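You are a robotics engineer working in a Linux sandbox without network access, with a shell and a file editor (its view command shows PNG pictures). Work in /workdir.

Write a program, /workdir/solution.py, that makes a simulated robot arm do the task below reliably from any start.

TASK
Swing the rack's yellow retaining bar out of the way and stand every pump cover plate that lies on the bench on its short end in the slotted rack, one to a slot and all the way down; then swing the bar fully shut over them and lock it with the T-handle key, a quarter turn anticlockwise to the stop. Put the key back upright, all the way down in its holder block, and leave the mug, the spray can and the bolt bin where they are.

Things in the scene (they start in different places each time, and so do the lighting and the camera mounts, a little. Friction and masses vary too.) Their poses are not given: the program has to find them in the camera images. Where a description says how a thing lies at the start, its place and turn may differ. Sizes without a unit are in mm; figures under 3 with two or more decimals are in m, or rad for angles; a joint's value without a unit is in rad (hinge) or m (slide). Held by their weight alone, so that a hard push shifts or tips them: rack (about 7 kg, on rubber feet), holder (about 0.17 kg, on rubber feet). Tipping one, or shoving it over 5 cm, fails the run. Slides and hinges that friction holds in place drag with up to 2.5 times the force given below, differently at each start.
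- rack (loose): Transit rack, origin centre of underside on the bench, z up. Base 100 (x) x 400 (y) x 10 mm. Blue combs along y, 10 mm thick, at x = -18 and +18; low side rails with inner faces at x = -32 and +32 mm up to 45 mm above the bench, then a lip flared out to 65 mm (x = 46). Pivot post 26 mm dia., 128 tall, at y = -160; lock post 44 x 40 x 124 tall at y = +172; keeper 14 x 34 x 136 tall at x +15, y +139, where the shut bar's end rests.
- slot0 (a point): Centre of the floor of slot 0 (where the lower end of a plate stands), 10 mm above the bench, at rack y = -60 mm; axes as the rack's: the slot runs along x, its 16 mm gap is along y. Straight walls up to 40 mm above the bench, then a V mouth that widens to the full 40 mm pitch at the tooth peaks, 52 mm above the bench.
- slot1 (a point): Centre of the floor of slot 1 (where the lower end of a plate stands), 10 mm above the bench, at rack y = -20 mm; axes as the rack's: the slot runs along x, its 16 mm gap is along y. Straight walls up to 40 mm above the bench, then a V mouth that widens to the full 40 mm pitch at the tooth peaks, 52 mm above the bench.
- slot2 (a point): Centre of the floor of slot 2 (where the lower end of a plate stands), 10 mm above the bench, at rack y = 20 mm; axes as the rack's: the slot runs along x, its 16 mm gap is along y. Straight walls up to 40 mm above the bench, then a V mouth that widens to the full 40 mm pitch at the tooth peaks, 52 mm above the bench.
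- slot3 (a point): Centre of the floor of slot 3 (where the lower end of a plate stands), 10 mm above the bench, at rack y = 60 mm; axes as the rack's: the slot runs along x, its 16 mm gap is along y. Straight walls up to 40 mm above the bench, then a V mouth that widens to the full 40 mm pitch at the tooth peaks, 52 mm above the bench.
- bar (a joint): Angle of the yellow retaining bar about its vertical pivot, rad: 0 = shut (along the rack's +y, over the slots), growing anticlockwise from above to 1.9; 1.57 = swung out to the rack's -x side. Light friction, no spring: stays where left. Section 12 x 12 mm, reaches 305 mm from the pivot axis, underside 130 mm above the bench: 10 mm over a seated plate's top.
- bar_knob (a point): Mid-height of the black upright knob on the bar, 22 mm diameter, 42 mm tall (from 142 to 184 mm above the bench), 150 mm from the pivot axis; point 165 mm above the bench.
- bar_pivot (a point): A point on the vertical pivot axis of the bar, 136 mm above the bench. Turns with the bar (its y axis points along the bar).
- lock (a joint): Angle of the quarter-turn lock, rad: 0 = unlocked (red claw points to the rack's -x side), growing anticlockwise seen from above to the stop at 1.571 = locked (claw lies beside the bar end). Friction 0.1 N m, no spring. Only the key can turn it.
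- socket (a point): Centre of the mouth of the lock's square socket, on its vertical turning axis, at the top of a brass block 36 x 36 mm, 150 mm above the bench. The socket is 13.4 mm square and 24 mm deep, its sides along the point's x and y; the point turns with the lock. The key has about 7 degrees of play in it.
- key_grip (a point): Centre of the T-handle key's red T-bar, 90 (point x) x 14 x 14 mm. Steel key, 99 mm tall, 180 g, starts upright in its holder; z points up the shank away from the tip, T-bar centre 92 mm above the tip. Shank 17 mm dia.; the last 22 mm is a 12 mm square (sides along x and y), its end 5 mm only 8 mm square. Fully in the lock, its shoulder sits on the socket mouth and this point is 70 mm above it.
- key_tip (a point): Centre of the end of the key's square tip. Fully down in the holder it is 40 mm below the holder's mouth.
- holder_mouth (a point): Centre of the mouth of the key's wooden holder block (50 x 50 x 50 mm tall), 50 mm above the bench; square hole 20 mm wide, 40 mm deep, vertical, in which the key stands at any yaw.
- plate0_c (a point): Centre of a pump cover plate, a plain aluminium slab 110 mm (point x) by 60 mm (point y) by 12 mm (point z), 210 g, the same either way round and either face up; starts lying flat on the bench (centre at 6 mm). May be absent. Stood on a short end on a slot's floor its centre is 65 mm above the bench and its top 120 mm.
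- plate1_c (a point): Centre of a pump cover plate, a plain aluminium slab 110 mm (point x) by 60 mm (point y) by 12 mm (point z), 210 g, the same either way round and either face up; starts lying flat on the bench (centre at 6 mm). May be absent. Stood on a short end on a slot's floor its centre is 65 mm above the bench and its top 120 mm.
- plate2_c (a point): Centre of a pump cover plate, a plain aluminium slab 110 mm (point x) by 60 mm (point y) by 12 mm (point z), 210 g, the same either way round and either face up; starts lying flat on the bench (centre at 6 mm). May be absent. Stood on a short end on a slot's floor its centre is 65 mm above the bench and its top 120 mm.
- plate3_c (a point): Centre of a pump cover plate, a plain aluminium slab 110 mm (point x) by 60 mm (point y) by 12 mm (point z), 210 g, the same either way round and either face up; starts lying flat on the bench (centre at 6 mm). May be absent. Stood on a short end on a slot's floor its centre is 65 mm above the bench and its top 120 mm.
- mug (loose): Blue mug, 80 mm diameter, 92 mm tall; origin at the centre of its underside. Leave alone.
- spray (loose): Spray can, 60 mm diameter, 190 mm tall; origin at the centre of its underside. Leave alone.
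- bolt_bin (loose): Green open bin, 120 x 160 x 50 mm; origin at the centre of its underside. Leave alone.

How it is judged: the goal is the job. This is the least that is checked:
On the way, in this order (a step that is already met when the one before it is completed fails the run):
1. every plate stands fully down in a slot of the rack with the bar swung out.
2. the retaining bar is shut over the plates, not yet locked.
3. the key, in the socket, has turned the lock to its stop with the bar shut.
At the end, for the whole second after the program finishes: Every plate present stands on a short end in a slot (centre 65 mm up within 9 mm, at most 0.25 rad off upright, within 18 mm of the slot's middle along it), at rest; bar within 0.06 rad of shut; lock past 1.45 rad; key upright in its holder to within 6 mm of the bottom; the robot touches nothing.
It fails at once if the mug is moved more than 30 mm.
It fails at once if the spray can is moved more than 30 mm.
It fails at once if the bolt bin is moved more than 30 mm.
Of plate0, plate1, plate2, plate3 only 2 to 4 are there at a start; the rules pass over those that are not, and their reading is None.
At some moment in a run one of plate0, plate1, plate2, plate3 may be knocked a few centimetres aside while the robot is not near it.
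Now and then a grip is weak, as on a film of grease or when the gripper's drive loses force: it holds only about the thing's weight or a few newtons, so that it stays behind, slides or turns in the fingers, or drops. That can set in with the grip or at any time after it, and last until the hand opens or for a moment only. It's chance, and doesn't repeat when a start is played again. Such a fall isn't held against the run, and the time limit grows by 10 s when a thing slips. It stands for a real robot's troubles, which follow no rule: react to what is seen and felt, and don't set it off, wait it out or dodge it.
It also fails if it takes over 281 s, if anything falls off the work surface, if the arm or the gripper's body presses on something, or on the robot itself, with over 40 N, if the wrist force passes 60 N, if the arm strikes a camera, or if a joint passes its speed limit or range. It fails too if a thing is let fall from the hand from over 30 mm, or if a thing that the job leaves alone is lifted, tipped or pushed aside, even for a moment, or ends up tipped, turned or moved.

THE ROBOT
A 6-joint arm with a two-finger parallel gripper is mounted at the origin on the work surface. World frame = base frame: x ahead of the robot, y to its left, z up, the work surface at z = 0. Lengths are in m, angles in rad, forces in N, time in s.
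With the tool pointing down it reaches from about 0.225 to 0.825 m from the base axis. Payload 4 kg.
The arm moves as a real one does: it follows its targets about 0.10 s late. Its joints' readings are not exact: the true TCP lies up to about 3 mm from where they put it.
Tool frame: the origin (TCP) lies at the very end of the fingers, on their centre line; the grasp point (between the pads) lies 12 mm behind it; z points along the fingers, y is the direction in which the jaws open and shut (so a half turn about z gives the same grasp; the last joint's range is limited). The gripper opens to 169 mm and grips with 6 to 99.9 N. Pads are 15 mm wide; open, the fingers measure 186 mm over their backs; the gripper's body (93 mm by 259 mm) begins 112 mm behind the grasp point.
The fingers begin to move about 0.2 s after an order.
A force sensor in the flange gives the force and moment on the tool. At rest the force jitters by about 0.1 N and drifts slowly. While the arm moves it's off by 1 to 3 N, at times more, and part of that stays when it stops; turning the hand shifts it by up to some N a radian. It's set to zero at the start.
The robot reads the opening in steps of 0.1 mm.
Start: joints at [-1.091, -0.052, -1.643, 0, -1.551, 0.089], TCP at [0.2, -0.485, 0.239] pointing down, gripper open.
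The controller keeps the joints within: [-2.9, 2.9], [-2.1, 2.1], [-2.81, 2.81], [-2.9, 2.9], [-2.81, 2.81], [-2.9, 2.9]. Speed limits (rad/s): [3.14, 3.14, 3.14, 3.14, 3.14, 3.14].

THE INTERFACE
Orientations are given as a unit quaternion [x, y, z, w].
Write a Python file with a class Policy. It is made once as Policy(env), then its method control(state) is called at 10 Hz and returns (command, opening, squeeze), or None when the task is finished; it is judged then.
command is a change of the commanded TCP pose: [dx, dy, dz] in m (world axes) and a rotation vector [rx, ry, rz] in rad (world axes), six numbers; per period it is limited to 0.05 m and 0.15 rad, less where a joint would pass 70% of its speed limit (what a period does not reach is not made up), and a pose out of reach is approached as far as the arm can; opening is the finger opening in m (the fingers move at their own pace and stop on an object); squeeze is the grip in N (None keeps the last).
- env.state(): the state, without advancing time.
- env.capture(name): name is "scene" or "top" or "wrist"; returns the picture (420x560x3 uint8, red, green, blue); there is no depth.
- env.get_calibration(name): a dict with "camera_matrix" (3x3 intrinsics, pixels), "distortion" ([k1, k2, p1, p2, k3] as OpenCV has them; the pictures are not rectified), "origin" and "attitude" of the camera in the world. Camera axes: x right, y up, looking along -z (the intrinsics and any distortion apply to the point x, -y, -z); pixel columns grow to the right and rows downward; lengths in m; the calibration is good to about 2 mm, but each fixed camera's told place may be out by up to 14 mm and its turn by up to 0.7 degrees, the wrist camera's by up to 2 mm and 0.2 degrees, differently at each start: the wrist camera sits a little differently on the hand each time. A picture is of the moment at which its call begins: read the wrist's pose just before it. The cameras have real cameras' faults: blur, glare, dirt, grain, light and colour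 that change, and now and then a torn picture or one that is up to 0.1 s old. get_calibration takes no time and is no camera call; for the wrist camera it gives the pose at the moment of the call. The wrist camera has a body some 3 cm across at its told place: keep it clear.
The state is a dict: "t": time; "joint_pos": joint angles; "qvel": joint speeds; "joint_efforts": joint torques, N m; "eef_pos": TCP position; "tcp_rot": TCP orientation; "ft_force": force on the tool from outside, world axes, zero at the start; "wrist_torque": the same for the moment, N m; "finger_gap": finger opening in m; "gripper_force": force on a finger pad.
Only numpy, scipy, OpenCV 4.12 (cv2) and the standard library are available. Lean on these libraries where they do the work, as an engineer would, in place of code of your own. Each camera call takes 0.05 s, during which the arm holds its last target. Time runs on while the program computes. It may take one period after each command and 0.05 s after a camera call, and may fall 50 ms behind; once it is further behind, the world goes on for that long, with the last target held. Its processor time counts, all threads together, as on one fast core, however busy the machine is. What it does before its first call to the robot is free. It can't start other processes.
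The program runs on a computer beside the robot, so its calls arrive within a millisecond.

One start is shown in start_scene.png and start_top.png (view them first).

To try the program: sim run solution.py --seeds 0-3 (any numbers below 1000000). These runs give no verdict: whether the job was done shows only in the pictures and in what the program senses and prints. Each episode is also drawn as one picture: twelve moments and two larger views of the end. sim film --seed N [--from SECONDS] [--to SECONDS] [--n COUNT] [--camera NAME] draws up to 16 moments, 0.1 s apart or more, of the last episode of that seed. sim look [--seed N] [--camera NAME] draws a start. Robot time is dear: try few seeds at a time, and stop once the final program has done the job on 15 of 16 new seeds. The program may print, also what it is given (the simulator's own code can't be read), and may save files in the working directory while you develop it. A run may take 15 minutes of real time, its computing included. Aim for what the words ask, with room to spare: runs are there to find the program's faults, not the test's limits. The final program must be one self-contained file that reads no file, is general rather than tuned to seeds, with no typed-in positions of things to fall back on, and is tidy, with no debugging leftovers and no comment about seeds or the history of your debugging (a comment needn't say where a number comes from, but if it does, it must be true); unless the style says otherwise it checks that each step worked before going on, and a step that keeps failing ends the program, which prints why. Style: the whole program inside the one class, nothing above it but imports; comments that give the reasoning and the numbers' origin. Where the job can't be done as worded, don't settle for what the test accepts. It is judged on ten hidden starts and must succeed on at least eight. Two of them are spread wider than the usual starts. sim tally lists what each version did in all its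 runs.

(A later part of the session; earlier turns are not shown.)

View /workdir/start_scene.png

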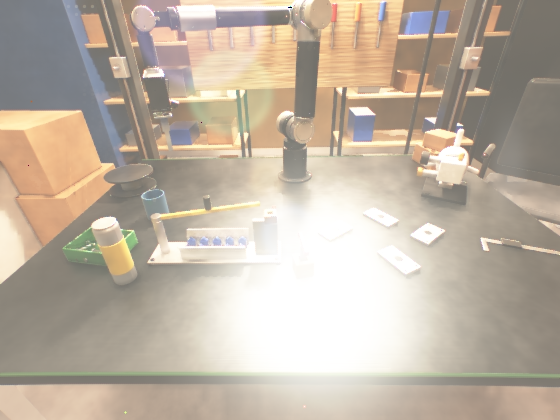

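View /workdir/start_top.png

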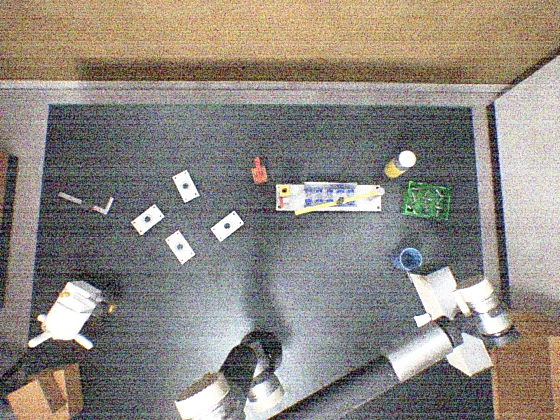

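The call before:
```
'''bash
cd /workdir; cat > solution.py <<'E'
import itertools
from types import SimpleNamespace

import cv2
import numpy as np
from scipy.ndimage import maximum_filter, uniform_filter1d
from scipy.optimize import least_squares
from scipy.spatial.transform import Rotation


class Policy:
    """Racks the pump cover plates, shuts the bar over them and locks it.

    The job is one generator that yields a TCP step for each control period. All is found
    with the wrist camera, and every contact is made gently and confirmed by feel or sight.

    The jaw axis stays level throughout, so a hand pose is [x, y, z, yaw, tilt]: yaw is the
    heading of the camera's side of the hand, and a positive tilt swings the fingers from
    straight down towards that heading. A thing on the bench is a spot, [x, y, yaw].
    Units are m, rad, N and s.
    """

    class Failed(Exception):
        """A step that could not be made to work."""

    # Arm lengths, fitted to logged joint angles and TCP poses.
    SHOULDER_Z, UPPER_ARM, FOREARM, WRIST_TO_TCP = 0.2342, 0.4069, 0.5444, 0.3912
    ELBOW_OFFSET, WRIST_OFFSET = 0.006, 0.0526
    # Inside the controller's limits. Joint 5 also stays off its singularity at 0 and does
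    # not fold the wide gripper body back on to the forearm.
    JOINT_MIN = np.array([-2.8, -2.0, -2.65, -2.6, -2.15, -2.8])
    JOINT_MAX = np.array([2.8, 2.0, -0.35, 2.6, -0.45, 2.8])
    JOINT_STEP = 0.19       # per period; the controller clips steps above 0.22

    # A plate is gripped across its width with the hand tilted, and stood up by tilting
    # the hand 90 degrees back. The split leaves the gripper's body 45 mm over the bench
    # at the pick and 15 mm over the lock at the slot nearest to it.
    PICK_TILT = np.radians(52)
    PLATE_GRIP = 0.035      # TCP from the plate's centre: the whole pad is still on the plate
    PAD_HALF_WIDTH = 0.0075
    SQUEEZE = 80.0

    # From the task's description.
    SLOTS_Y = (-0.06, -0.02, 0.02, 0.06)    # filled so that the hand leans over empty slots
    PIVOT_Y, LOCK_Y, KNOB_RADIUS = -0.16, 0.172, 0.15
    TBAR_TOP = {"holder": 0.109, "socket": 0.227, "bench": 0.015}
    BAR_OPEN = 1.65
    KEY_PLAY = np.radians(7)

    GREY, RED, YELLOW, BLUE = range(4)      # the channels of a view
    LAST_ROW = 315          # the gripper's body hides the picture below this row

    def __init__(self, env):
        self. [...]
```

        """(pose, width) of the clear grips from above, the best balanced first."""
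        boxes, grips = self.obstacles(plates), []
        for along, turn, width in ((0, 0, 0.06), (0.015, 0, 0.06), (-0.015, 0, 0.06),
                                   (0, np.pi / 2, 0.11), (0.035, 0, 0.06), (-0.035, 0, 0.06)):
            xy = spot[:2] + along * self.heading(spot[2])
            yaws = self.windings(spot[2] + turn, xy, period=np.pi)
            for yaw in sorted(yaws, key=lambda yaw: abs(yaw - np.arctan2(xy[1], xy[0]))):
                pick = np.r_[xy, 0.001, yaw, 0]
                if self.allowed(np.array([pick, pick + [0, 0, 0.05, 0, 0]]), boxes, width + 0.02):
                    grips.append((pick, width))
        return grips

    # ------------------------------------------------------------------ the key

    def lock_bar(self):
        """Each round starts by seeing where the key is and how the lock stands, so the same
        steps carry on after a slip and confirm the end."""
        where = "holder"
        for _ in range(7):
            where, height = yield from self.find_key(where)
            if where == "bench":
                yield from self.stand_key_up()
                where = "holder"
                continue
            if where == "holder":
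                socket, angle = yield from self.measure_lock()
                self.say(f"lock at {angle:.2f} rad")
                if angle > 1.5 and abs(height) < 0.006:
                    return
            if not (yield from self.grip_key(where, height)):
                continue
            grip_z = self.pose[2] - self.TBAR_TOP[where] - height   # the TCP against the T-bar
            if where == "socket" or angle <= 1.5:
                if where == "holder":
                    yield from self.carry_key(socket, 0.15, grip_z, square=True)
                if (yield from self.seat(self.TBAR_TOP["socket"] + grip_z, 0.014)):
                    where = "socket"
                    yield from self.turn_key()
            if self.holding(0.014):
                yield from self.carry_key(self.holder, 0.05, grip_z, square=False)
                where = "holder" if self.holding(0.014) else where
                reached = yield from self.seat(self.TBAR_TOP["holder"] + grip_z, 0.014)
                if not reached and self.holding(0.014) and self.pose[2] > 0.135:
                    raise self.Failed("the key does not go into its holder")
            yield from self.release(0.04)
            yield from self.move([self.pose + [0, 0, 0.04, 0, 0]])
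        raise self.Failed("the bar could not be locked and the key put back")

    def find_key(self, likely):
        """Where the key is, and how far it stands proud of being fully down there."""
        spots = {"holder": self.holder, "socket": np.r_[self.on_rack(0, self.LOCK_Y), self.rack[2]]}
        self.opening = 0.1
        for tilt in (0.0, -0.25):
            for where in sorted(spots, key=lambda where: where != likely):
                top, spot = self.TBAR_TOP[where], spots[where]
                yaw = self.nearest_yaw(spot[2], spot[:2], np.pi)
                view = yield from self.look_at([*spot[:2], top], yaw, 0.29, tilt=tilt)
                for seen in self.find_tbars([view], where, around=spot):
                    if np.linalg.norm(seen[:2] - spot[:2]) > 0.03:
                        continue
                    found, score = self.fit(
                        self.tbar_edges, [view], lambda p, view: self.frame(p, top + p[3]),
                        np.r_[seen, 0], [0.01, 0.01, 0.1, 0.02])
                    if score > 0.6 and -0.012 < found[3] < 0.03:
                        self.key = found[:3]
                        # The T-bar's size in the picture gives its height to a few mm only.
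                        return where, found[3] if found[3] > 0.006 else 0.0
            self.say("the key is neither in its holder nor in the socket")
            for second in (False, True):
                keys = self.find_tbars((yield from self.survey(second)), "bench")
                if keys:
                    self.key = keys[0]
                    return "bench", 0.0
        raise self.Failed("the key is lost")

    def measure_lock(self):
        """The socket's spot, from the brass block, and the lock's angle. The block looks the
        same every quarter turn; the red claw tells which quarter it is in."""
        centre = self.on_rack(0, self.LOCK_Y)
        yaw = self.nearest_yaw(self.rack[2], centre, np.pi / 2)
        for tilt in (0.0, 0.2, -0.2):
            view = yield from self.look_at([*centre, 0.15], yaw, 0.29, tilt=tilt)
            angles = np.arange(-0.1, 1.7, 0.04)
            # Seen in pictures: the claw lies 7 mm off the axis and reaches past 50 mm.
            claw = np.array([[x, 0.007, 0] for x in np.linspace(-0.05, -0.025, 10)])
            redness = [self.sample(view, self.RED, self.apply(
                self.frame(np.r_[centre, self.rack[2] + a], 0.142), claw)).mean() for a in angles]
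            rough = angles[np.argmax(uniform_filter1d(redness, 5))]
            socket, score = self.fit(self.socket_edges, [view], lambda p, view: self.frame(p),
                                     np.r_[centre, self.rack[2] + rough], [0.005, 0.005, 0.3])
            if score > 0.6:
                return socket, socket[2] - self.rack[2]
        raise self.Failed("the lock's socket is not to be seen")

    def grip_key(self, where, height):
        """Grip the T-bar across its middle, the finger ends short of the thicker shank."""
        top = self.TBAR_TOP[where] + height
        yaws = self.windings(self.key[2], self.key[:2], np.pi)
        # In the socket, start from where joint 6 has room for the turn.
        middle = np.arctan2(self.key[1], self.key[0]) - (0.8 if where == "socket" else 0)
        pose = np.r_[self.key[:2], top - 0.0115, min(yaws, key=lambda yaw: abs(yaw - middle)), 0]
        self.opening = 0.04
        yield from self.travel(pose + [0, 0, 0.035, 0, 0])
        for raised in (0.0, 0.003):
            yield from self.move([pose + [0, 0, raised, 0, 0]], speed=0.1)
            # Close lightly first: the key and its holder are drawn to the jaws' middle.
            if (yield from self.grip(0.014, squeeze=20.0, tolerance=0.0015)):
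                self.squeeze = self.SQUEEZE
                yield from self.wait(2)
                if where == "holder":
                    self.holder = np.r_[self.state["eef_pos"][:2], pose[3]]
                return True
            yield from self.release(0.04)
        self.say("the grip missed the key")
        yield from self.move([pose + [0, 0, 0.04, 0, 0]])
        return False

    def carry_key(self, spot, mouth, grip_z, square):
        """Draw the key straight out and bring its tip to just above the mouth at `spot`."""
        hang = 0.099 + grip_z           # from the TCP down to the tip
        yield from self.move([self.pose + [0, 0, 0.05, 0, 0]], speed=0.08, width=0.014)
        if not self.holding(0.014):
            self.say("the key has slipped out of the hand")
            return
        if square:
            middle = np.arctan2(spot[1], spot[0]) - 0.5     # leaves joint 6 room for the turn
            yaw = min(self.windings(spot[2], spot[:2], np.pi / 2), key=lambda a: abs(a - middle))
        else:
            yaw = self.nearest_yaw(spot[2], spot[:2], np.pi / 2)
        goal = np.r_[spot[:2], mouth + hang + 0.005, yaw, 0]
        load = np.array([[0, 0, z] for z in np.linspace(0, hang, 8)]
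                        + [[x, 0, 0] for x in np.linspace(-0.045, 0.045, 6)])
        clear = np.array([0, 0, 0.02, 0, 0])
        yield from self.travel(goal + clear, load, width=0.014, with_key=False)
        if self.holding(0.014):
            yield from self.move([goal], speed=0.08)

    def turn_key(self):
        """Turn until the stop is felt, then back to the middle of the play to free the key."""
        yield from self.wait(2)
        rest, torque = self.state["ft_force"].copy(), self.state["wrist_torque"][2]
        start = self.pose[3]
        while self.pose[3] - start < np.pi / 2 + 3 * self.KEY_PLAY and self.holding(0.014):
            if torque - self.state["wrist_torque"][2] > 0.7:    # friction is 0.25 N m at most
                break
            pose = self.pose.copy()
            pose[3] += 0.06 if pose[3] - start < 1.5 else 0.012
            yield self.step(pose)
        pose = self.pose.copy()
        x_axis = Rotation.from_quat(self.state["tcp_rot"]).apply([1, 0, 0])
        pose[3] += self.wrapped(np.arctan2(x_axis[1], x_axis[0]) - pose[3]) - self.KEY_PLAY
        yield from self.move([pose])

    def stand_key_up(self):
        """Take a fallen key by the ends of its T-bar and stand it up as a plate is."""
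        self.opening = 0.169
        yaw = self.nearest_yaw(self.key[2], self.key[:2], np.pi)
        view = yield from self.look_at([*self.key[:2], 0.015], yaw, 0.42)
        seen = self.find_tbars([view], "bench", around=self.key)
        if not seen:
            return
        # The shank lies on the side where a strip stands out from the bench beside it.
        def contrast(heading):
            frame = self.frame(np.r_[seen[0][:2], heading], 0.01)
            strips = np.array([self.sample(view, self.GREY, self.apply(frame, self.box_points(
                (0.015, 0.065), (y, y), (0, 0), 0.003))).mean() for y in np.linspace(-0.016, 0.016, 17)])
            return np.abs(np.diff(strips)).sum()

        heading = max((seen[0][2] + np.pi / 2, seen[0][2] - np.pi / 2), key=contrast)
        boxes = self.obstacles([], with_key=False)
        picks = self.usable_picks(seen[0][:2] + 0.004 * self.heading(heading), heading, 0.11, boxes)
        if not picks:
            raise self.Failed("the fallen key cannot be gripped where it lies")
        self.opening = 0.11
        yield from self.travel(self.backed_off(picks[0], 0.08))
        held = yield from self.pick_tilted(picks[0], 0.09, 0.088, 0.008)
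        if held is None:
            return
        load = np.linspace([0, 0, 0], [held[0], 0, held[1]], 8)
        yield from self.move([self.pose + [0, 0, 0.03, 0, 0]], speed=0.1)
        boxes = self.obstacles([], with_key=False)
        for yaw in sorted(self.windings(self.holder[2], self.holder[:2], np.pi / 2),
                          key=lambda yaw: abs(yaw - self.pose[3])):
            home = self.placing_pose(held, np.r_[self.holder[:2], 0.01], yaw)
            if self.allowed(np.array([home, home + [0, 0, 0.065, 0, 0]]), boxes, 0.11):
                break
        else:
            raise self.Failed("the holder cannot be reached with a tilted hand")
        yield from self.travel(home + [0, 0, 0.065, 0, 0], load, width=0.09, with_key=False)
        yield from self.move([home + [0, 0, 0.045, 0, 0]], speed=0.08, width=0.09)
        yield from self.seat(home[2], 0.09)
        yield from self.release(0.11)
        yield from self.move([self.backed_off(self.pose, 0.05)])

    # ------------------------------------------------------------------ grip and touch

    def holding(self, width, tolerance=0.005):
        return abs(self.state["finger_gap"] - width) < tolerance

    def grip(self, width, squeeze=SQUEEZE, tolerance=0.003):
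        self.opening, self.squeeze = 0.0, squeeze
        yield from self.wait_for_fingers()
        return self.holding(width, tolerance)

    def release(self, opening):
        self.opening = opening
        yield from self.wait_for_fingers()
        self.squeeze = self.SQUEEZE

    def wait_for_fingers(self):
        yield from self.wait(3)         # they start 0.2 s after the order
        for _ in range(25):
            gap = self.state["finger_gap"]
            yield from self.wait(1)
            if abs(self.state["finger_gap"] - gap) < 0.0003:
                return

    def rest_force(self):
        """The force reading at rest: its zero shifts with every move."""
        yield from self.wait(3)
        return self.state["ft_force"].copy()

    def touch_down(self, depth, speed=0.008):
        """Lower the hand until it is held up, and rest 1 mm above that. Returns the TCP's
        height at the contact, or None if there is none within `depth`."""
        rest = yield from self.rest_force()
        sag = self.pose[2] - self.state["eef_pos"][2]
        lowest = self.pose[2] - depth
        while self.pose[2] > lowest:
            before = self.state["eef_pos"][2]
            yield self.step(self.pose - [0, 0, 0.1 * speed, 0, 0])
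            z = self.state["eef_pos"][2]
            force = (self.state["ft_force"] - rest)[2]
            if force > 8 or (force > 3 and before - z < 0.05 * speed):
                yield self.step(np.r_[self.pose[:2], z + sag + 0.001, self.pose[3:]])
                return z
        return None

    def seat(self, home_z, width):
        """Lower the held thing into its slot or hole until the TCP is at home_z.

        The arm gives like a spring of about 8 N/mm (measured on the bench), so the push is
        bounded by how far the target may lead the measured TCP. The hand yields to side
        forces, and if the thing is stopped short it spirals outwards under a light push
        until the thing drops in.
        """
        rest = yield from self.rest_force()
        sag = self.pose[:3] - self.state["eef_pos"]
        centre, spiral, stopped_at = self.pose[:2].copy(), 0.0, None
        heights = []
        for _ in range(250):
            if not self.holding(width):
                return False
            tcp = self.state["eef_pos"] + sag
            force = self.state["ft_force"] - rest
            heights.append(tcp[2])
            left = tcp[2] - home_z
            stalled = len(heights) > 4 and heights[-3] - tcp[2] < 0.0004
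            if (stalled and left < 0.0035) or left < -0.005:
                yield self.step(np.r_[tcp[:2], tcp[2] + 0.0003, self.pose[3:]])
                return True
            if stopped_at is not None and tcp[2] < stopped_at - 0.002:
                centre, spiral, stopped_at = tcp[:2].copy(), 0.0, None
            elif stopped_at is None and stalled:
                stopped_at = tcp[2]
            side = np.linalg.norm(force[:2])
            if side > 2:
                centre += force[:2] / side * min(0.001, 0.00012 * (side - 2))
            radius = 0.0015 * spiral / (2 * np.pi)      # turns 1.5 mm apart
            if stopped_at is not None:
                spiral += min(0.8, 0.001 / (radius + 1e-6))
                if radius > 0.007:
                    break
            aside = centre + radius * self.heading(spiral) - tcp[:2]
            aside *= min(1.0, 0.003 / (np.linalg.norm(aside) + 1e-9))
            lead = 0.001 if stopped_at is not None or left < 0.004 or force[2] > 15 else 0.0025
            yield self.step(np.r_[tcp[:2] + aside, max(self.pose[2] - 0.002, tcp[2] - lead),
                                  self.pose[3:]])
        yield self.step(np.r_[self.state["eef_pos"] + sag, self.pose[3:]])
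        return False

    # ------------------------------------------------------------------ motion

    def step(self, pose):
        """The command that takes the target from where it is to `pose`."""
        rot = self.rotation(pose)
        delta = np.r_[pose[:3] - self.sent_pos, (rot * self.sent_rot.inv()).as_rotvec()]
        self.pose, self.sent_pos, self.sent_rot = pose.copy(), pose[:3].copy(), rot
        return delta

    def wait(self, periods):
        for _ in range(periods):
            yield self.step(self.pose)

    def path(self, waypoints, speed):
        """One pose per period through the waypoints, smoothed over 0.4 s."""
        corners = np.vstack([self.pose, *waypoints])
        legs = np.diff(corners, axis=0)
        poses = np.vstack([np.linspace(a, b, 10, endpoint=False)
                           for a, b in zip(corners, corners[1:])] + [corners[-1]])
        legs = np.diff(poses, axis=0)
        periods = np.max([np.linalg.norm(legs[:, :3], axis=1) / (0.1 * speed),
                          np.linalg.norm(legs[:, 3:], axis=1) / 0.13,
                          np.abs(np.diff(self.joints(poses), axis=0)).max(axis=1) / 0.15], axis=0)
        clock = np.r_[0, np.cumsum(periods + 1e-6)]
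        ticks = np.linspace(0, clock[-1], int(np.ceil(clock[-1])) + 1)
        poses = np.column_stack([np.interp(ticks, clock, column) for column in poses.T])
        padded = np.pad(poses, ((1, 2), (0, 0)), mode="edge")
        return uniform_filter1d(padded, 4, axis=0, mode="nearest", origin=-1)[:-1]

    def follow(self, poses, width=None):
        """Run along the poses. With `width`, stop at once if the held thing is lost."""
        rest = self.state["ft_force"].copy()
        for pose in poses:
            if width is not None and not self.holding(width):
                return
            yield self.step(pose)
            if np.linalg.norm(self.state["ft_force"] - rest) > 40:
                raise self.Failed("the hand has run into something")

    def move(self, waypoints, speed=0.25, width=None):
        yield from self.follow(self.path(waypoints, speed), width)

    def travel(self, goal, load=None, width=None, with_key=True):
        """Go to `goal` by the lowest of a few routes that is within reach and clear."""
        poses = self.route(goal, load, width, with_key)
        if poses is None:
            raise self.Failed(f"no clear way from {self.pose.round(3)} to {goal.round(3)}")
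        yield from self.follow(poses, width)

    def route(self, goal, load=None, width=None, with_key=True):
        boxes = self.obstacles(self.plates, with_key=with_key)
        opening = self.opening if width is None else width
        # Whatever the start is already close to must not forbid leaving it.
        margin = min(0.0, self.room(self.pose[None], boxes, opening, load) - 0.001)
        routes = [[goal]]
        for z, level in itertools.product((0.13, 0.17, 0.22, 0.27, 0.32), (False, True)):
            ends = [np.r_[p[:2], max(z, p[2]), p[3], 0 if level else p[4]] for p in (self.pose, goal)]
            middle = np.mean(ends, axis=0)
            middle[:2] *= max(1.0, 0.4 / np.linalg.norm(middle[:2]))    # round the base
            routes.append([ends[0], middle, ends[1], goal])
        for waypoints in routes:
            poses = self.path(waypoints, 0.35 if width is None else 0.3)
            if (self.allowed(poses, boxes, opening, load, margin)
                    and np.abs(np.diff(self.joints(poses), axis=0)).max(initial=0) < self.JOINT_STEP):
                return poses
        return None

    def backed_off(self, pose, distance):
        return np.r_[self.rotation(pose).apply([0, 0, -distance]) + pose[:3], pose[3:]]

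    def windings(self, yaw, xy, period=2 * np.pi):
        """The yaws, a whole number of periods from `yaw`, that joint 6 might reach at xy."""
        yaws = yaw + period * np.arange(-6, 7)
        return list(yaws[np.abs(yaws - np.arctan2(xy[1], xy[0])) < 2.9])

    def nearest_yaw(self, yaw, xy, period):
        """Of the equivalent yaws, the one that leaves joint 6 nearest its middle."""
        return min(self.windings(yaw, xy, period), key=lambda a: abs(a - np.arctan2(xy[1], xy[0])))

    def joints(self, poses):
        """Joint angles for the poses, elbow up. The wrist's sideways offset depends on joint 4,
        so the closed form for a spherical wrist is iterated."""
        tool = self.rotation(poses)
        wrist = poses[:, :3] - tool.apply([0, 0, self.WRIST_TO_TCP])
        a, b, end = self.UPPER_ARM, self.FOREARM, wrist
        for _ in range(6):
            r, h = np.hypot(end[:, 0], end[:, 1]), end[:, 2] - self.SHOULDER_Z
            q1 = np.arctan2(end[:, 1], end[:, 0]) - self.ELBOW_OFFSET / r
            bend = np.arccos(np.clip((r * r + h * h - a * a - b * b) / (2 * a * b), -1, 1))
            q2 = np.arctan2(r, h) - np.arctan2(b * np.sin(bend), a + b * np.cos(bend))
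            forearm = Rotation.from_euler("ZY", np.c_[q1, q2 + bend])
            q4, q5, q6 = (forearm.inv() * tool).as_euler("ZYZ").T
            end = wrist + self.WRIST_OFFSET * forearm.apply(np.c_[-np.sin(q4), np.cos(q4), 0 * q4])
        about = q1 - poses[:, 3] - 0.5 * q4
        return np.c_[q1, q2, -bend, q4, -q5, about + self.wrapped(q6 + np.pi - about)]

    # ------------------------------------------------------------------ clearance

    def allowed(self, poses, boxes, opening, load=None, margin=0.0):
        q = self.joints(poses)
        wrist = poses[:, :3] - self.rotation(poses).apply([0, 0, self.WRIST_TO_TCP])
        return bool(np.all(q > self.JOINT_MIN) and np.all(q < self.JOINT_MAX)
                    and np.hypot(wrist[:, 0], wrist[:, 1]).min() > 0.24
                    and self.room(poses, boxes, opening, load) > margin)

    def room(self, poses, boxes, opening, load=None):
        """The least distance from the hand and its load to a box, less each part's margin."""
        balls = [self.hand_balls]
        for side in (1, -1):
            balls.append((self.finger_balls + [0, opening / 2, 0, 0]) * [1, side, 1, 1])
        if load is not None:
            balls.append(np.c_[load, np.full(len(load), 0.015)])
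        balls = np.vstack(balls)
        points = balls[:, :3] @ self.rotation(poses).as_matrix().transpose(0, 2, 1) + poses[:, None, :3]
        return np.min(self.clearance(points, boxes) - balls[:, 3])

    @staticmethod
    def clearance(points, boxes):
        least = np.full(points.shape[:-1], np.inf)
        for x, y, yaw, half_x, half_y, top in boxes:
            dx, dy, c, s = points[..., 0] - x, points[..., 1] - y, np.cos(yaw), np.sin(yaw)
            least = np.minimum(least, np.maximum(np.abs(c * dx + s * dy) - half_x, 0) ** 2
                               + np.maximum(np.abs(c * dy - s * dx) - half_y, 0) ** 2
                               + np.maximum(points[..., 2] - top, 0) ** 2)
        return np.sqrt(least)

    def obstacles(self, plates, with_key=True, slots=True):
        """Boxes that stand on the bench, as [x, y, yaw, half x, half y, top]."""
        # The robot's own base, and the corner to its left that the workshop's gear takes up.
        boxes = [[0, 0, 0, 0.13, 0.13, 0.6], [0.1, 0.7, 0, 0.21, 0.23, 0.27]]
        boxes += [[*spot, 0.055, 0.03, 0.012] for spot in plates]
        if self.holder is None:
            return boxes
        parts = [(0, 0, 0.05, 0.2, 0.014), (0, 0, 0.048, 0.1, 0.065),      # base, rails
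                 (0, self.LOCK_Y, 0.022, 0.022, 0.15), (0.015, 0.139, 0.007, 0.017, 0.136),
                 (-0.035, self.LOCK_Y + 0.007, 0.025, 0.006, 0.144),       # the open claw
                 # The mug, can and bin stand round the pivot end: keep above the can there.
                 (0.0, -0.45, 0.45, 0.25, 0.19), (0.27, -0.15, 0.2, 0.05, 0.19)]
        if slots:
            parts += [(0, y, 0.03, 0.008, 0.12) for y in self.SLOTS_Y[:self.racked]]
        boxes += [[*self.on_rack(x, y), self.rack[2], *size] for x, y, *size in parts]
        boxes += [[*self.on_bar(self.bar, 0.145), self.rack[2] + self.bar, 0.01, 0.16, 0.146],
                  [*self.on_bar(self.bar, self.KNOB_RADIUS), 0, 0.011, 0.011, 0.184],
                  [*self.holder, 0.033, 0.033, 0.05]]
        if with_key and np.linalg.norm(self.key[:2] - self.holder[:2]) < 0.03:
            boxes.append([*self.key, 0.045, 0.009, 0.109])
        return boxes

    def plate_points(self, held):
        return self.apply(self.held_frame(held),
                          self.box_points((-0.055, 0.055), (-0.03, 0.03), (0, 0), 0.02))

    # ------------------------------------------------------------------ seeing

    def look(self):
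        """A view from the wrist camera at rest. The median of three pictures drops a torn one."""
        yield from self.wait(3)
        told, state = self.env.get_calibration("wrist"), self.env.state()
        a, b, c = (self.env.capture("wrist") for _ in range(3))
        picture = np.maximum(np.minimum(a, b), np.minimum(np.maximum(a, b), c))
        r, g, b = cv2.split(cv2.GaussianBlur(picture.astype(np.float32), (0, 0), 0.8))
        tool = np.eye(4)
        tool[:3, :3], tool[:3, 3] = Rotation.from_quat(state["tcp_rot"]).as_matrix(), state["eef_pos"]
        return SimpleNamespace(
            # The second term of red leaves out the orange of the wooden holder.
            channels=cv2.merge([(r + g + b) / 3, np.maximum(np.minimum(r - g, r - 2 * g + b), 0),
                                np.minimum(r, g) - b, np.maximum(b - np.maximum(r, g), 0)]),
            axes=Rotation.from_quat(told["attitude"]).as_matrix() * [1, -1, -1],
            origin=told["origin"] + tool[:3, :3] @ self.mount_error,
            matrix=told["camera_matrix"], tool=tool)

    def look_at(self, point, yaw, distance, tilt=0.0, ahead=0.0, picture=True):
        """Look at a point from `distance` away along the tool's axis, or further if that is
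        blocked. `ahead` moves the camera forward by that share of the distance."""
        for extra in (0.0, 0.05, 0.1, 0.15):
            pose = np.r_[point, yaw, tilt]
            pose[:3] -= self.rotation(pose).apply(
                self.camera + np.array([-ahead, 0, 1]) * (distance + extra))
            poses = self.route(pose)
            if poses is not None:
                yield from self.follow(poses)
                return (yield from self.look()) if picture else None
        raise self.Failed(f"no clear view of {np.round(point, 3)}")

    @staticmethod
    def project(view, points):
        """Pixels of world points; the wrist camera has no distortion."""
        rays = (points - view.origin) @ (view.axes @ view.matrix.T)
        return rays[..., :2] / np.maximum(rays[..., 2:], 1e-3)

    def sample(self, view, channel, points):
        pixels = self.project(view, points).astype(np.float32)
        return cv2.remap(view.channels[:self.LAST_ROW], pixels[None] if pixels.ndim == 2 else pixels,
                         None, cv2.INTER_LINEAR, borderMode=cv2.BORDER_REPLICATE)[..., channel]

    def search(self, view, layers, cell, yaws, threshold, around=None):
        """Rough spots of a thing, best first. Each of its layers (channel, height, template)
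        is correlated with the picture as redrawn on the level plane at that height."""
        if around is None:
            ray = view.axes @ np.linalg.solve(view.matrix, [280, self.LAST_ROW / 2, 1])
            centre, half = (view.origin - ray * view.origin[2] / ray[2])[:2], 0.5
        else:
            centre, half = around[:2], 0.15
        n = int(half / cell)
        x, y = np.meshgrid(*[cell * np.arange(-n, n + 1)] * 2)
        # A faint grain keeps the correlation defined where the picture is burnt out.
        grain = np.random.default_rng(0).normal(0, 0.5, x.shape).astype(np.float32)
        planes = [self.sample(view, channel, np.dstack([x + centre[0], y + centre[1], 0 * x + z])) + grain
                  for channel, z, _ in layers]
        scores = []
        for yaw in yaws:
            turn = cv2.getRotationMatrix2D((n, n), np.degrees(yaw), 1)
            total = np.zeros_like(grain)
            for plane, (_, _, template) in zip(planes, layers):
                rows, columns = template.shape[0] // 2, template.shape[1] // 2
                turned = cv2.warpAffine(plane, turn, x.shape, borderMode=cv2.BORDER_REFLECT)
                total[rows:-rows, columns:-columns] += cv2.matchTemplate(
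                    turned, template, cv2.TM_CCOEFF_NORMED) / len(layers)
            scores.append(cv2.warpAffine(total, turn, x.shape, flags=cv2.WARP_INVERSE_MAP))
        best, which = np.max(scores, axis=0), np.argmax(scores, axis=0)
        peaks = np.argwhere((best == maximum_filter(best, int(0.05 / cell))) & (best > threshold))
        peaks = sorted(map(tuple, peaks), key=lambda peak: -best[peak])[:8]
        return [np.r_[centre + [x[peak], y[peak]], yaws[which[peak]]] for peak in peaks]

    def fit(self, edges, views, place, guess, spread):
        """Fit a model's edges to the pictures. place(parameters, view) is the model's frame
        and `spread` how far each parameter may plausibly be from the guess. Returns the
        parameters and the share of the model's edge points that an edge was found on."""
        points, tangents, normals, channels = edges[:, :3], edges[:, 3:6], edges[:, 6:9], edges[:, 9]
        guess, rows = np.array(guess, float), np.arange(len(edges))
        found = guess

        def misses(p):
            return np.concatenate([((self.project(view, self.apply(place(p, view), points))
                                     - target) * normal).sum(axis=1)
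                                   for view, target, normal, _ in matches])

        for reach in (9, 5, 4):
            matches, offsets = [], np.arange(-reach, reach + 0.1, 0.25)
            for view in views:
                frame = place(found, view)
                pixel, along, out = (self.project(view, self.apply(frame, points + 0.001 * shift))
                                     for shift in (0, tangents, normals))
                normal = (along - pixel)[:, ::-1] * [1, -1]
                normal *= (np.sign((normal * (out - pixel)).sum(axis=1))
                           / (np.linalg.norm(normal, axis=1) + 1e-9))[:, None]
                line = (pixel[:, None] + offsets[:, None] * normal[:, None]).astype(np.float32)
                profile = cv2.remap(view.channels, line, None, cv2.INTER_CUBIC)[rows, :, channels.astype(int)]
                fall = -uniform_filter1d(np.gradient(profile, 0.25, axis=1), 3, axis=1)
                peak = np.argmax(fall * np.exp(-0.5 * (offsets / reach) ** 2), axis=1)
                visible = np.all((pixel > 4) & (pixel < [555, self.LAST_ROW]), axis=1)
                matches.append((view, pixel + offsets[peak, None] * normal, normal,
                                visible & (fall[rows, peak] > 0.7)))
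            usable = np.concatenate([match[3] for match in matches])
            found = least_squares(lambda p: np.r_[misses(p)[usable], 0.5 * (p - guess) / spread], found,
                                  loss="cauchy", f_scale=reach / 6, x_scale=spread, max_nfev=8).x
        return found, np.mean(usable & (np.abs(misses(found)) < 1.3))

    def find(self, views, layers, cell, yaws, threshold, edges, z, around=None):
        """(score, spot) of each distinct thing that matches a model, best first."""
        results = []
        for view in views:
            for rough in self.search(view, layers, cell, yaws, threshold, around):
                spot, score = self.fit(edges, [view], lambda p, view: self.frame(p, z), rough,
                                       [0.01, 0.01, 0.2])
                results.append((score, spot))
        distinct = []
        for score, spot in sorted(results, key=lambda result: -result[0]):
            if all(np.linalg.norm(spot[:2] - other[:2]) > 0.04 for _, other in distinct):
                distinct.append((score, spot))
        return distinct

    def find_rack(self, views):
        found = self.find(views, self.rack_layers, 0.005, np.radians(np.arange(-90, 91, 5)), 0.35,
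                          self.rack_edges, 0.0)
        return found[0][1] if found and found[0][0] > 0.4 else None

    def find_plates(self, views, around=None):
        found = self.find(views, self.plate_layers, 0.004, np.radians(np.arange(0, 180, 12)), 0.5,
                          self.plate_edges, 0.006, around)
        return [spot for score, spot in found if score > 0.6]

    def find_tbars(self, views, where, around=None):
        top = self.TBAR_TOP[where]
        found = self.find(views, [(self.RED, top - 0.004, self.tbar_template)], 0.003,
                          np.radians(np.arange(0, 180, 10)), 0.65, self.tbar_edges, top, around)
        return [spot for score, spot in found if score > 0.5]

    def bar_angle(self, view):
        """The direction from the pivot in which the picture is yellowest."""
        angles = np.arange(-0.1, 2.0, 0.005)
        radii = np.r_[np.linspace(0.05, 0.125, 15), np.linspace(0.175, 0.28, 20)]   # not the knob
        fan = np.stack([-np.outer(np.sin(angles), radii), self.PIVOT_Y + np.outer(np.cos(angles), radii),
                        np.full((len(angles), len(radii)), 0.14)], axis=-1)
        yellow = self.sample(view, self.YELLOW, self.apply(self.frame(self.rack), fan)).mean(axis=1)
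        if yellow.max() - np.median(yellow) < 5:
            raise self.Failed("the bar is not to be seen")
        return angles[np.argmax(uniform_filter1d(yellow, 11))]

    # ------------------------------------------------------------------ models

    def make_models(self):
        """Shapes to look for and to keep clear. Sizes are the task's; the markings (bolt heads,
        the plates' ring and dots, the socket's chamfer) were measured in wrist pictures."""
        def outline(x, y, z, half_x, half_y, channel, sign=1, step=0.005):
            """Edge points (place, tangent, normal, channel); the channel falls along the normal."""
            rows = []
            for side in (1, -1):
                rows += [[x + u, y + side * half_y, z, 1, 0, 0, 0, side * sign, 0, channel]
                         for u in np.linspace(0.002 - half_x, half_x - 0.002, int(2 * half_x / step))]
                rows += [[x + side * half_x, y + u, z, 0, 1, 0, side * sign, 0, 0, channel]
                         for u in np.linspace(0.002 - half_y, half_y - 0.002, int(2 * half_y / step))]
            return np.array(rows)

        def dark_disc(x, y, z, radius, count):
            return np.array([[x + radius * c, y + radius * s, z, -s, c, 0, -c, -s, 0, self.GREY]
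                             for c, s in self.heading(2 * np.pi * np.arange(count) / count).T])

        def template(cell, half_x, half_y, paint):
            """paint(x, y) on cells, each the mean of 3 x 3 samples."""
            nx, ny = int(half_x / cell), int(half_y / cell)
            x, y = np.meshgrid(*(np.arange(-3 * n - 1, 3 * n + 2) * cell / 3 for n in (nx, ny)))
            return cv2.resize(paint(x, y).astype(np.float32), (2 * nx + 1, 2 * ny + 1),
                              interpolation=cv2.INTER_AREA)

        corners = list(itertools.product((1, -1), repeat=2))
        self.plate_edges = np.vstack(
            [outline(0, 0, 0.006, 0.055, 0.03, self.GREY), dark_disc(0, 0, 0.006, 0.011, 16),
             dark_disc(0, 0, 0.006, 0.02, 20)]
            + [dark_disc(0.046 * i, 0.021 * j, 0.006, 0.004, 8) for i, j in corners])
        self.held_plate_edges = self.plate_edges
        # In a slot, only the markings on the upper half are sure to show.
        marks = self.plate_edges[len(outline(0, 0, 0, 0.055, 0.03, 0)):]
        self.racked_plate_edges = marks[marks[:, 0] < 0.005]
        self.plate_layers = [(self.GREY, 0.012, template(0.004, 0.065, 0.04, lambda x, y: (
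            (abs(x) < 0.055) & (abs(y) < 0.03)) - 0.25 * (np.hypot(x, y) < 0.02) - 0.4 * (np.hypot(x, y) < 0.011)))]

        base = outline(0, 0, 0.01, 0.05, 0.2, self.GREY)
        self.rack_edges = np.vstack(
            [base[np.abs(base[:, 1]) > 0.115],          # the rails hide the middle
             outline(0, self.LOCK_Y, 0.15, 0.0084, 0.0084, self.GREY, -1, 0.003)]
            + [dark_disc(0.038 * i, 0.188 * j, 0.012, 0.006, 10) for i, j in corners])
        self.rack_layers = [(channel, z, template(0.005, 0.07, 0.22, paint)) for channel, z, paint in (
            (self.GREY, 0.01, lambda x, y: (abs(x) < 0.05) & (abs(y) < 0.2)),
            (self.BLUE, 0.04, lambda x, y: (abs(abs(x) - 0.018) < 0.006) & (abs(y) < 0.093)
             & (abs((y + 0.02) % 0.04 - 0.02) < 0.013)),
            (self.YELLOW, 0.15, lambda x, y: (abs(x) < 0.018) & (abs(y - self.LOCK_Y) < 0.018)))]
        self.socket_edges = np.vstack([outline(0, 0, 0.15, 0.018, 0.018, self.YELLOW, 1, 0.003),
                                       outline(0, 0, 0.15, 0.0084, 0.0084, self.GREY, -1, 0.003)])
        self.tbar_edges = np.vstack([outline(0, 0, 0, 0.045, 0.007, self.RED, 1, 0.0025)])
        self.tbar_template = template(0.003, 0.06, 0.022, lambda x, y: (abs(x) < 0.045) & (abs(y) < 0.008))

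        # The hand as balls [x, y, z, radius] in the tool frame; a radius includes the margin.
        body = self.box_points((-0.0465, 0.0465), (-0.13, 0.13), (-0.214, -0.124), 0.024)
        body = body[(np.abs(body[:, 0]) > 0.046) | (np.abs(body[:, 1]) > 0.129) | (body[:, 2] > -0.125)]
        self.hand_balls = np.vstack([np.c_[body, np.full(len(body), 0.011)],
                                     [0.073, 0.024, -0.224, 0.035],     # the camera
                                     [[0, 0, z, 0.075] for z in (-0.27, -0.33, -0.39)]])
        # A finger, from its pad outwards: 8.5 mm thick at the end and thicker towards the root.
        self.finger_balls = np.array([[x, y, -z, 0.003] for z in np.arange(0, 0.121, 0.01)
                                      for x in (-0.0075 - 0.1 * z, 0.0075 + 0.1 * z)
                                      for y in (0, 0.0085 + 0.2 * z)])

    # ------------------------------------------------------------------ geometry

    @staticmethod
    def rotation(pose):
        yaw, tilt = pose[..., 3], pose[..., 4]
        return Rotation.from_euler("ZXY", np.stack([yaw, np.full_like(yaw, np.pi), tilt], axis=-1))

    @staticmethod
    def frame(spot, z=0.0):
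        c, s = np.cos(spot[2]), np.sin(spot[2])
        return np.array([[c, -s, 0, spot[0]], [s, c, 0, spot[1]], [0, 0, 1, z], [0, 0, 0, 1]])

    @staticmethod
    def held_frame(held, sideways=0.0):
        """A held plate's frame in the tool's: x to its free end, z out of the camera's side."""
        c, s = np.cos(held[2]), np.sin(held[2])
        return np.array([[s, 0, c, held[0]], [0, -1, 0, sideways], [c, 0, -s, held[1]], [0, 0, 0, 1]])

    @staticmethod
    def apply(frame, points):
        return points @ frame[:3, :3].T + frame[:3, 3]

    @staticmethod
    def heading(yaw):
        return np.array([np.cos(yaw), np.sin(yaw)])

    @staticmethod
    def wrapped(angle):
        return (angle + np.pi) % (2 * np.pi) - np.pi

    @staticmethod
    def box_points(xs, ys, zs, step):
        axes = [np.linspace(a, b, int(np.ceil((b - a) / step)) + 1) for a, b in (xs, ys, zs)]
        return np.array(list(itertools.product(*axes)))
E
cat > off.py <<'E'
import pickle,glob,os,cv2,numpy as np,time
from scipy.spatial.transform import Rotation as R
from solution import Policy
np.set_printoptions(precision=4,suppress=True,linewidth=170)
cv2.setNumThreads(1)
class Env:
    def get_calibration(s,n): return s.c
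    def state(s): return s.st
    def capture(s,n): return s.im
def mkview(P,c,st,im):
    P.env.c,P.env.st,P.env.im=c,st,im
    P.wait=lambda n: iter(())
    g=P.look()
    try: next(g)
    except StopIteration as e: return e.value
if __name__=='__main__':
    P=Policy(Env())
    log,_=pickle.load(open('d/p_341632.pkl','rb'))
    for l in log[5::50]:
        st=l[0];x=R.from_quat(st['tcp_rot']).apply([1,0,0]);pose=np.r_[st['eef_pos'],np.arctan2(x[1],x[0]),np.arcsin(x[2])]
        print(P.joints(pose[None])[0]-st['joint_pos'])
    for f in sorted(glob.glob('d/s_*'),key=os.path.getmtime):
        l,p=pickle.load(open(f,'rb')); vs=[mkview(P,*x[1:]) for x in p[4:10:2]]
        t=time.process_time()
        r=P.find(vs,P.rack_layers,0.005,np.radians(np.arange(-90,91,5)),.35,P.rack_edges,0.);t1=time.process_time()
        print(f,'rack',[(round(s,2),x) for s,x in r[:3]],round(t1-t,2))
        r=P.find(vs,P.plate_layers,0.004,np.radians(np.arange(0,180,12)),.5,P.plate_edges,0.006);t2=time.process_time()
        print('  plates',[(float(round(s,2)),x[:2].round(2).tolist()) for s,x in r],round(t2-t1,2))
        r=P.find(vs,[(1,.105,P.tbar_template)],0.003,np.radians(np.arange(0,180,10)),.55,P.tbar_edges,0.109)
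        print('  key',[(float(round(s,2)),x) for s,x in r],round(time.process_time()-t2,2))
        P.rack=P.find_rack(vs); print('  bar',P.bar_angle(vs[0]))
E
OMP_NUM_THREADS=1 python3 off.py
```

```text
[-0.0002  0.      0.0001  0.0004 -0.     -0.0002]
[-0.003   0.0006  0.0009  0.004  -0.0005 -0.0021]
[-0.0014 -0.0014 -0.0012  0.0023  0.0015 -0.0016]
[-0.0018  0.0009  0.0011  0.0026 -0.0009 -0.0019]
[ 0.0007  0.0036  0.0033 -0.0007 -0.0035  0.0007]
[-0.0482 -0.0592 -0.0447  0.0664  0.06   -0.0571]
[-0.0152 -0.0229 -0.0174  0.0218  0.0317 -0.027 ]
[ 0.0129  0.0015  0.0005 -0.0157 -0.0011  0.0046]
[-0.0004  0.0037  0.0033  0.0006 -0.0035 -0.0006]
d/s_360074.pkl rack [(np.float64(0.92), array([ 0.4909, -0.2516, -0.1672]))] 0.3
  plates [(1.0, [0.7, 0.13]), (1.0, [0.41, 0.36]), (0.99, [0.54, 0.22]), (0.99, [0.58, 0.41]), (0.48, [0.53, -0.11]), (0.43, [0.54, -0.62]), (0.39, [0.5, -0.1]), (0.37, [0.64, 0.06]), (0.33, [0.62, -0.52]), (0.31, [0.37, -0.01]), (0.05, [0.24, -0.7]), (0.05, [0.24, -0.44]), (0.0, [0.16, -0.57]), (0.0, [0.22, -0.57]), (0.0, [0.12, -0.57]), (0.0, [0.22, -0.38]), (0.0, [0.16, -0.29]), (0.0, [0.22, -0.29]), (0.0, [0.1, -0.29]), (0.0, [0.83, 0.33]), (0.0, [0.83, 0.65])] 0.22
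  key [(1.0, array([0.6143, 0.074 , 2.6115])), (0.48, array([ 0.5053, -0.0719, -0.0794])), (0.45, array([ 0.4537, -0.0549, -0.0697]))] 0.23
  bar 0.3350000000000004
d/s_355739.pkl rack [(np.float64(0.93), array([ 0.47  , -0.1791, -0.0899])), (np.float64(0.43), array([ 0.4663, -0.2196, -0.0916]))] 0.27
  plates [(1.0, [0.65, 0.16]), (1.0, [0.62, 0.34]), (0.46, [0.46, -0.03]), (0.38, [0.44, -0.32]), (0.38, [0.32, 0.08]), (0.36, [0.56, -0.23]), (0.34, [0.38, 0.55]), (0.33, [0.41, 0.17]), (0.26, [0.63, -0.47]), (0.1, [0.69, 0.21]), (0.06, [0.81, -0.11]), (0.0, [0.22, -0.2]), (0.0, [0.17, -0.2]), (0.0, [0.1, -0.2]), (0.0, [0.18, 0.69]), (0.0, [0.15, 0.51]), (0.0, [0.12, 0.7]), (0.0, [0.1, 0.51])] 0.23
  key [(0.68, array([ 0.7115, -0.0546,  2.6159])), (0.6, array([0.4163, 0.0181, 0.0186])), (0.43, array([0.4704, 0.0223, 0.1058])), (0.24, array([0.3407, 0.0015, 0.9427])), (0.1, array([0.5641, 0.682 , 1.506 ])), (0.09, array([ 0.4543, -0.3904,  1.7195])), (0.07, array([ 0.275 ,  0.6278, -0.0626])), (0.0, array([ 0.892 , -0.0691,  0.    ])), (0.0, array([ 0.787 , -0.0661,  0.    ])), (0.0, array([ 0.97  , -0.0721,  0.    ])), (0.0, array([0.682 , 0.1649, 1.5708])), (0.0, array([0.625 , 0.1679, 1.5708])), (0.0, array([0.2025, 0.6321, 0.    ])), (0.0, array([0.1335, 0.6351, 0.    ])), (0.0, array([0.8055, 0.0831, 0.    ]))] 0.26
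  bar 0.3200000000000004
d/s_361216.pkl rack [(np.float64(0.86), array([ 0.4387, -0.269 ,  0.108 ]))] 0.27
  plates [(1.0, [0.64, 0.26]), (1.0, [0.49, 0.26]), (0.45, [0.41, -0.1]), (0.34, [0.55, -0.39]), (0.34, [0.46, -0.44]), (0.3, [0.54, -0.28]), (0.29, [0.6, -0.09]), (0.29, [0.41, 0.15]), (0.27, [0.53, -0.24]), (0.0, [0.16, -0.62]), (0.0, [0.22, -0.62]), (0.0, [0.22, -0.3]), (0.0, [0.16, -0.3]), (0.0, [0.2, 0.36]), (0.0, [0.12, 0.36]), (0.0, [0.1, 0.69]), (0.0, [0.18, 0.69]), (0.0, [0.1, 0.49]), (0.0, [0.22, 0.49])] 0.23
  key [(1.0, array([ 0.593 , -0.0646,  0.3189])), (0.49, array([ 0.3723, -0.1003,  0.3274])), (0.46, array([ 0.4824, -0.2433,  1.6632])), (0.44, array([0.3324, 0.3583, 2.2269])), (0.12, array([ 0.5632, -0.1052,  1.7623])), (0.07, array([ 0.2729,  0.5729, -0.2699])), (0.0, array([0.103 , 0.1259, 0.    ])), (0.0, array([0.232 , 0.1199, 0.    ])), (0.0, array([0.16  , 0.1229, 0.    ])), (0.0, array([ 0.4301, -0.3996,  1.5708])), (0.0, array([0.2051, 0.3924, 0.    ])), (0.0, array([0.2591, 0.3894, 0.    ])), (0.0, array([0.1241, 0.3954, 0.    ])), (0.0, array([0.1065, 0.5721, 0.    ])), (0.0, array([0.1875, 0.5691, 0.    ])), (0.0, array([ 0.4695, -0.1329,  1.5708]))] 0.26
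  bar 0.25500000000000034
d/s_348385.pkl rack [(np.float64(0.93), array([ 0.468 , -0.1834, -0.1923])), (np.float64(0.43), array([ 0.4779, -0.1338, -0.1936]))] 0.25
  plates [(1.0, [0.64, 0.08]), (1.0, [0.5, 0.41]), (0.99, [0.49, 0.26]), (0.98, [0.43, 0.09]), (0.38, [0.46, -0.33]), (0.32, [0.42, -0.32]), (0.12, [0.23, -0.36]), (0.0, [0.11, -0.37]), (0.0, [0.16, -0.37]), (0.0, [0.84, -0.27]), (0.0, [0.97, -0.03]), (0.0, [0.83, 0.11]), (0.0, [0.89, 0.11]), (0.0, [0.97, 0.11])] 0.21
  key [(1.0, array([ 0.6041, -0.0434,  2.7695])), (0.52, array([ 0.4352,  0.0132, -0.0436])), (0.43, array([0.4869, 0.0142, 0.0522])), (0.01, array([0.2664, 0.0773, 0.008 ])), (0.0, array([ 0.775 , -0.3721,  0.    ])), (0.0, array([0.5261, 0.4434, 1.5708])), (0.0, array([0.4841, 0.4434, 1.5708])), (0.0, array([0.1665, 0.0741, 0.    ])), (0.0, array([ 0.5265, -0.1269,  1.5708])), (0.0, array([0.5475, 0.7131, 1.5708]))] 0.22
  bar 0.1400000000000002
d/s_357595.pkl rack [(np.float64(0.84), array([ 0.6548, -0.1596, -0.1861]))] 0.24
  plates [(1.0, [0.45, 0.17]), (1.0, [0.55, 0.43]), (0.48, [0.63, -0.33]), (0.27, [0.7, -0.55]), (0.12, [0.24, 0.1]), (0.12, [0.24, 0.31]), (0.1, [0.24, -0.13]), (0.0, [0.96, -0.5]), (0.0, [0.89, -0.51]), (0.0, [0.11, -0.61]), (0.0, [0.22, -0.6]), (0.0, [0.1, -0.34]), (0.0, [0.21, -0.33]), (0.0, [0.2, 0.1]), (0.0, [0.9, -0.26]), (0.0, [0.1, -0.07]), (0.0, [0.21, -0.06]), (0.0, [0.91, -0.07]), (0.0, [0.97, -0.07]), (0.0, [0.83, -0.08])] 0.18
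  key [(1.0, array([ 0.5751,  0.0264, -0.0732])), (0.65, array([ 0.5987, -0.0583,  1.7372])), (0.56, array([ 0.5728, -0.0974,  1.748 ])), (0.52, array([0.4725, 0.1742, 0.9092])), (0.51, array([ 0.6345, -0.2074,  1.5131])), (0.49, array([0.5253, 0.4366, 0.5782])), (0.44, array([0.6839, 0.0436, 3.1336])), (0.33, array([0.5345, 0.3717, 0.4522])), (0.0, array([0.8711, 0.0084, 0.    ])), (0.0, array([0.5861, 0.4404, 1.5708])), (0.0, array([0.8201, 0.0084, 0.    ]))] 0.24
  bar 0.36500000000000044
d/s_368655.pkl rack [(np.float64(0.88), array([ 0.4554, -0.0599, -0.1713])), (np.float64(0.33), array([ 0.4477, -0.1088, -0.1744]))] 0.26
  plates [(1.0, [0.64, 0.21]), (1.0, [0.5, 0.41]), (1.0, [0.53, 0.26]), (0.49, [0.45, -0.21]), (0.31, [0.62, -0.46]), (0.17, [0.37, 0.0]), (0.15, [0.61, -0.14]), (0.1, [0.24, -0.06]), (0.07, [0.23, -0.17]), (0.04, [0.23, -0.7]), (0.04, [0.23, -0.43]), (0.0, [0.16, -0.55]), (0.0, [0.12, -0.55]), (0.0, [0.22, -0.55]), (0.0, [0.11, -0.04]), (0.0, [0.16, -0.04])] 0.21
  key [(1.0, array([0.5956, 0.0789, 0.1279])), (0.49, array([0.4184, 0.1218, 3.0381]))] 0.19
  bar 0.010000000000000092
d/s_379368.pkl rack [(np.float64(0.94), array([ 0.4789, -0.2686, -0.0512]))] 0.26
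  plates [(0.99, [0.61, 0.34]), (0.96, [0.55, 0.46]), (0.96, [0.48, 0.32]), (0.46, [0.61, -0.35]), (0.45, [0.48, -0.1]), (0.43, [0.67, 0.12]), (0.31, [0.49, -0.41]), (0.26, [0.63, -0.51]), (0.11, [0.23, -0.03]), (0.05, [0.23, -0.19]), (0.04, [0.22, 0.25]), (0.0, [0.11, -0.19]), (0.0, [0.1, -0.56]), (0.0, [0.84, 0.18]), (0.0, [0.1, 0.7]), (0.0, [0.18, 0.7])] 0.23
  key [(1.0, array([ 0.6412,  0.1288, -0.0822])), (0.11, array([0.2777, 0.2439, 0.1048])), (0.05, array([ 0.2707, -0.2131,  0.0757])), (0.05, array([ 0.2708, -0.2581, -0.1068])), (0.0, array([0.64  , 0.1829, 1.5708])), (0.0, array([ 0.667 , -0.6571,  1.5708])), (0.0, array([ 0.775 , -0.2311,  0.    ])), (0.0, array([ 0.103 , -0.2131,  0.    ])), (0.0, array([ 0.157 , -0.2131,  0.    ])), (0.0, array([ 0.586 , -0.6631,  1.5708])), (0.0, array([ 0.4781, -0.3966,  1.5708])), (0.0, array([0.7751, 0.2544, 0.    ])), (0.0, array([ 0.6071, -0.3906,  1.5708])), (0.0, array([0.9131, 0.2484, 0.    ])), (0.0, array([0.8411, 0.2514, 0.    ])), (0.0, array([0.7751, 0.3204, 0.    ])), (0.0, array([0.6851, 0.4344, 1.5708])), (0.0, array([0.6375, 0.7071, 1.5708])), (0.0, array([0.5085, 0.7161, 1.5708])), (0.0, array([0.2235, 0.2481, 0.    ])), (0.0, array([ 0.3855, -0.1329,  1.5708])), (0.0, array([0.1545, 0.2481, 0.    ]))] 0.22
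  bar 0.3550000000000004
d/s_369032.pkl rack [(np.float64(0.86), array([ 0.5464, -0.2364, -0.1942]))] 0.26
  plates [(0.93, [0.52, 0.11]), (0.92, [0.51, 0.3]), (0.72, [0.37, 0.33]), (0.71, [0.49, 0.47]), (0.4, [0.64, -0.38]), (0.39, [0.56, -0.09]), (0.33, [0.41, 0.42]), (0.02, [0.23, 0.69]), (0.0, [0.82, -0.32]), (0.0, [0.91, -0.32]), (0.0, [0.97, -0.32]), (0.0, [0.16, -0.61]), (0.0, [0.82, -0.09]), (0.0, [0.89, -0.09]), (0.0, [0.97, -0.09]), (0.0, [0.15, 0.47]), (0.0, [0.21, 0.47]), (0.0, [0.12, 0.69])] 0.2
  key [(0.73, array([0.7034, 0.0426, 0.1137])), (0.46, array([ 0.5477, -0.0639, -0.1011])), (0.3, array([0.7434, 0.0471, 0.1125])), (0.0, array([0.91  , 0.0389, 0.    ])), (0.0, array([0.97  , 0.0359, 0.    ])), (0.0, array([0.835 , 0.0419, 0.    ]))] 0.22
  bar 0.2400000000000003
```

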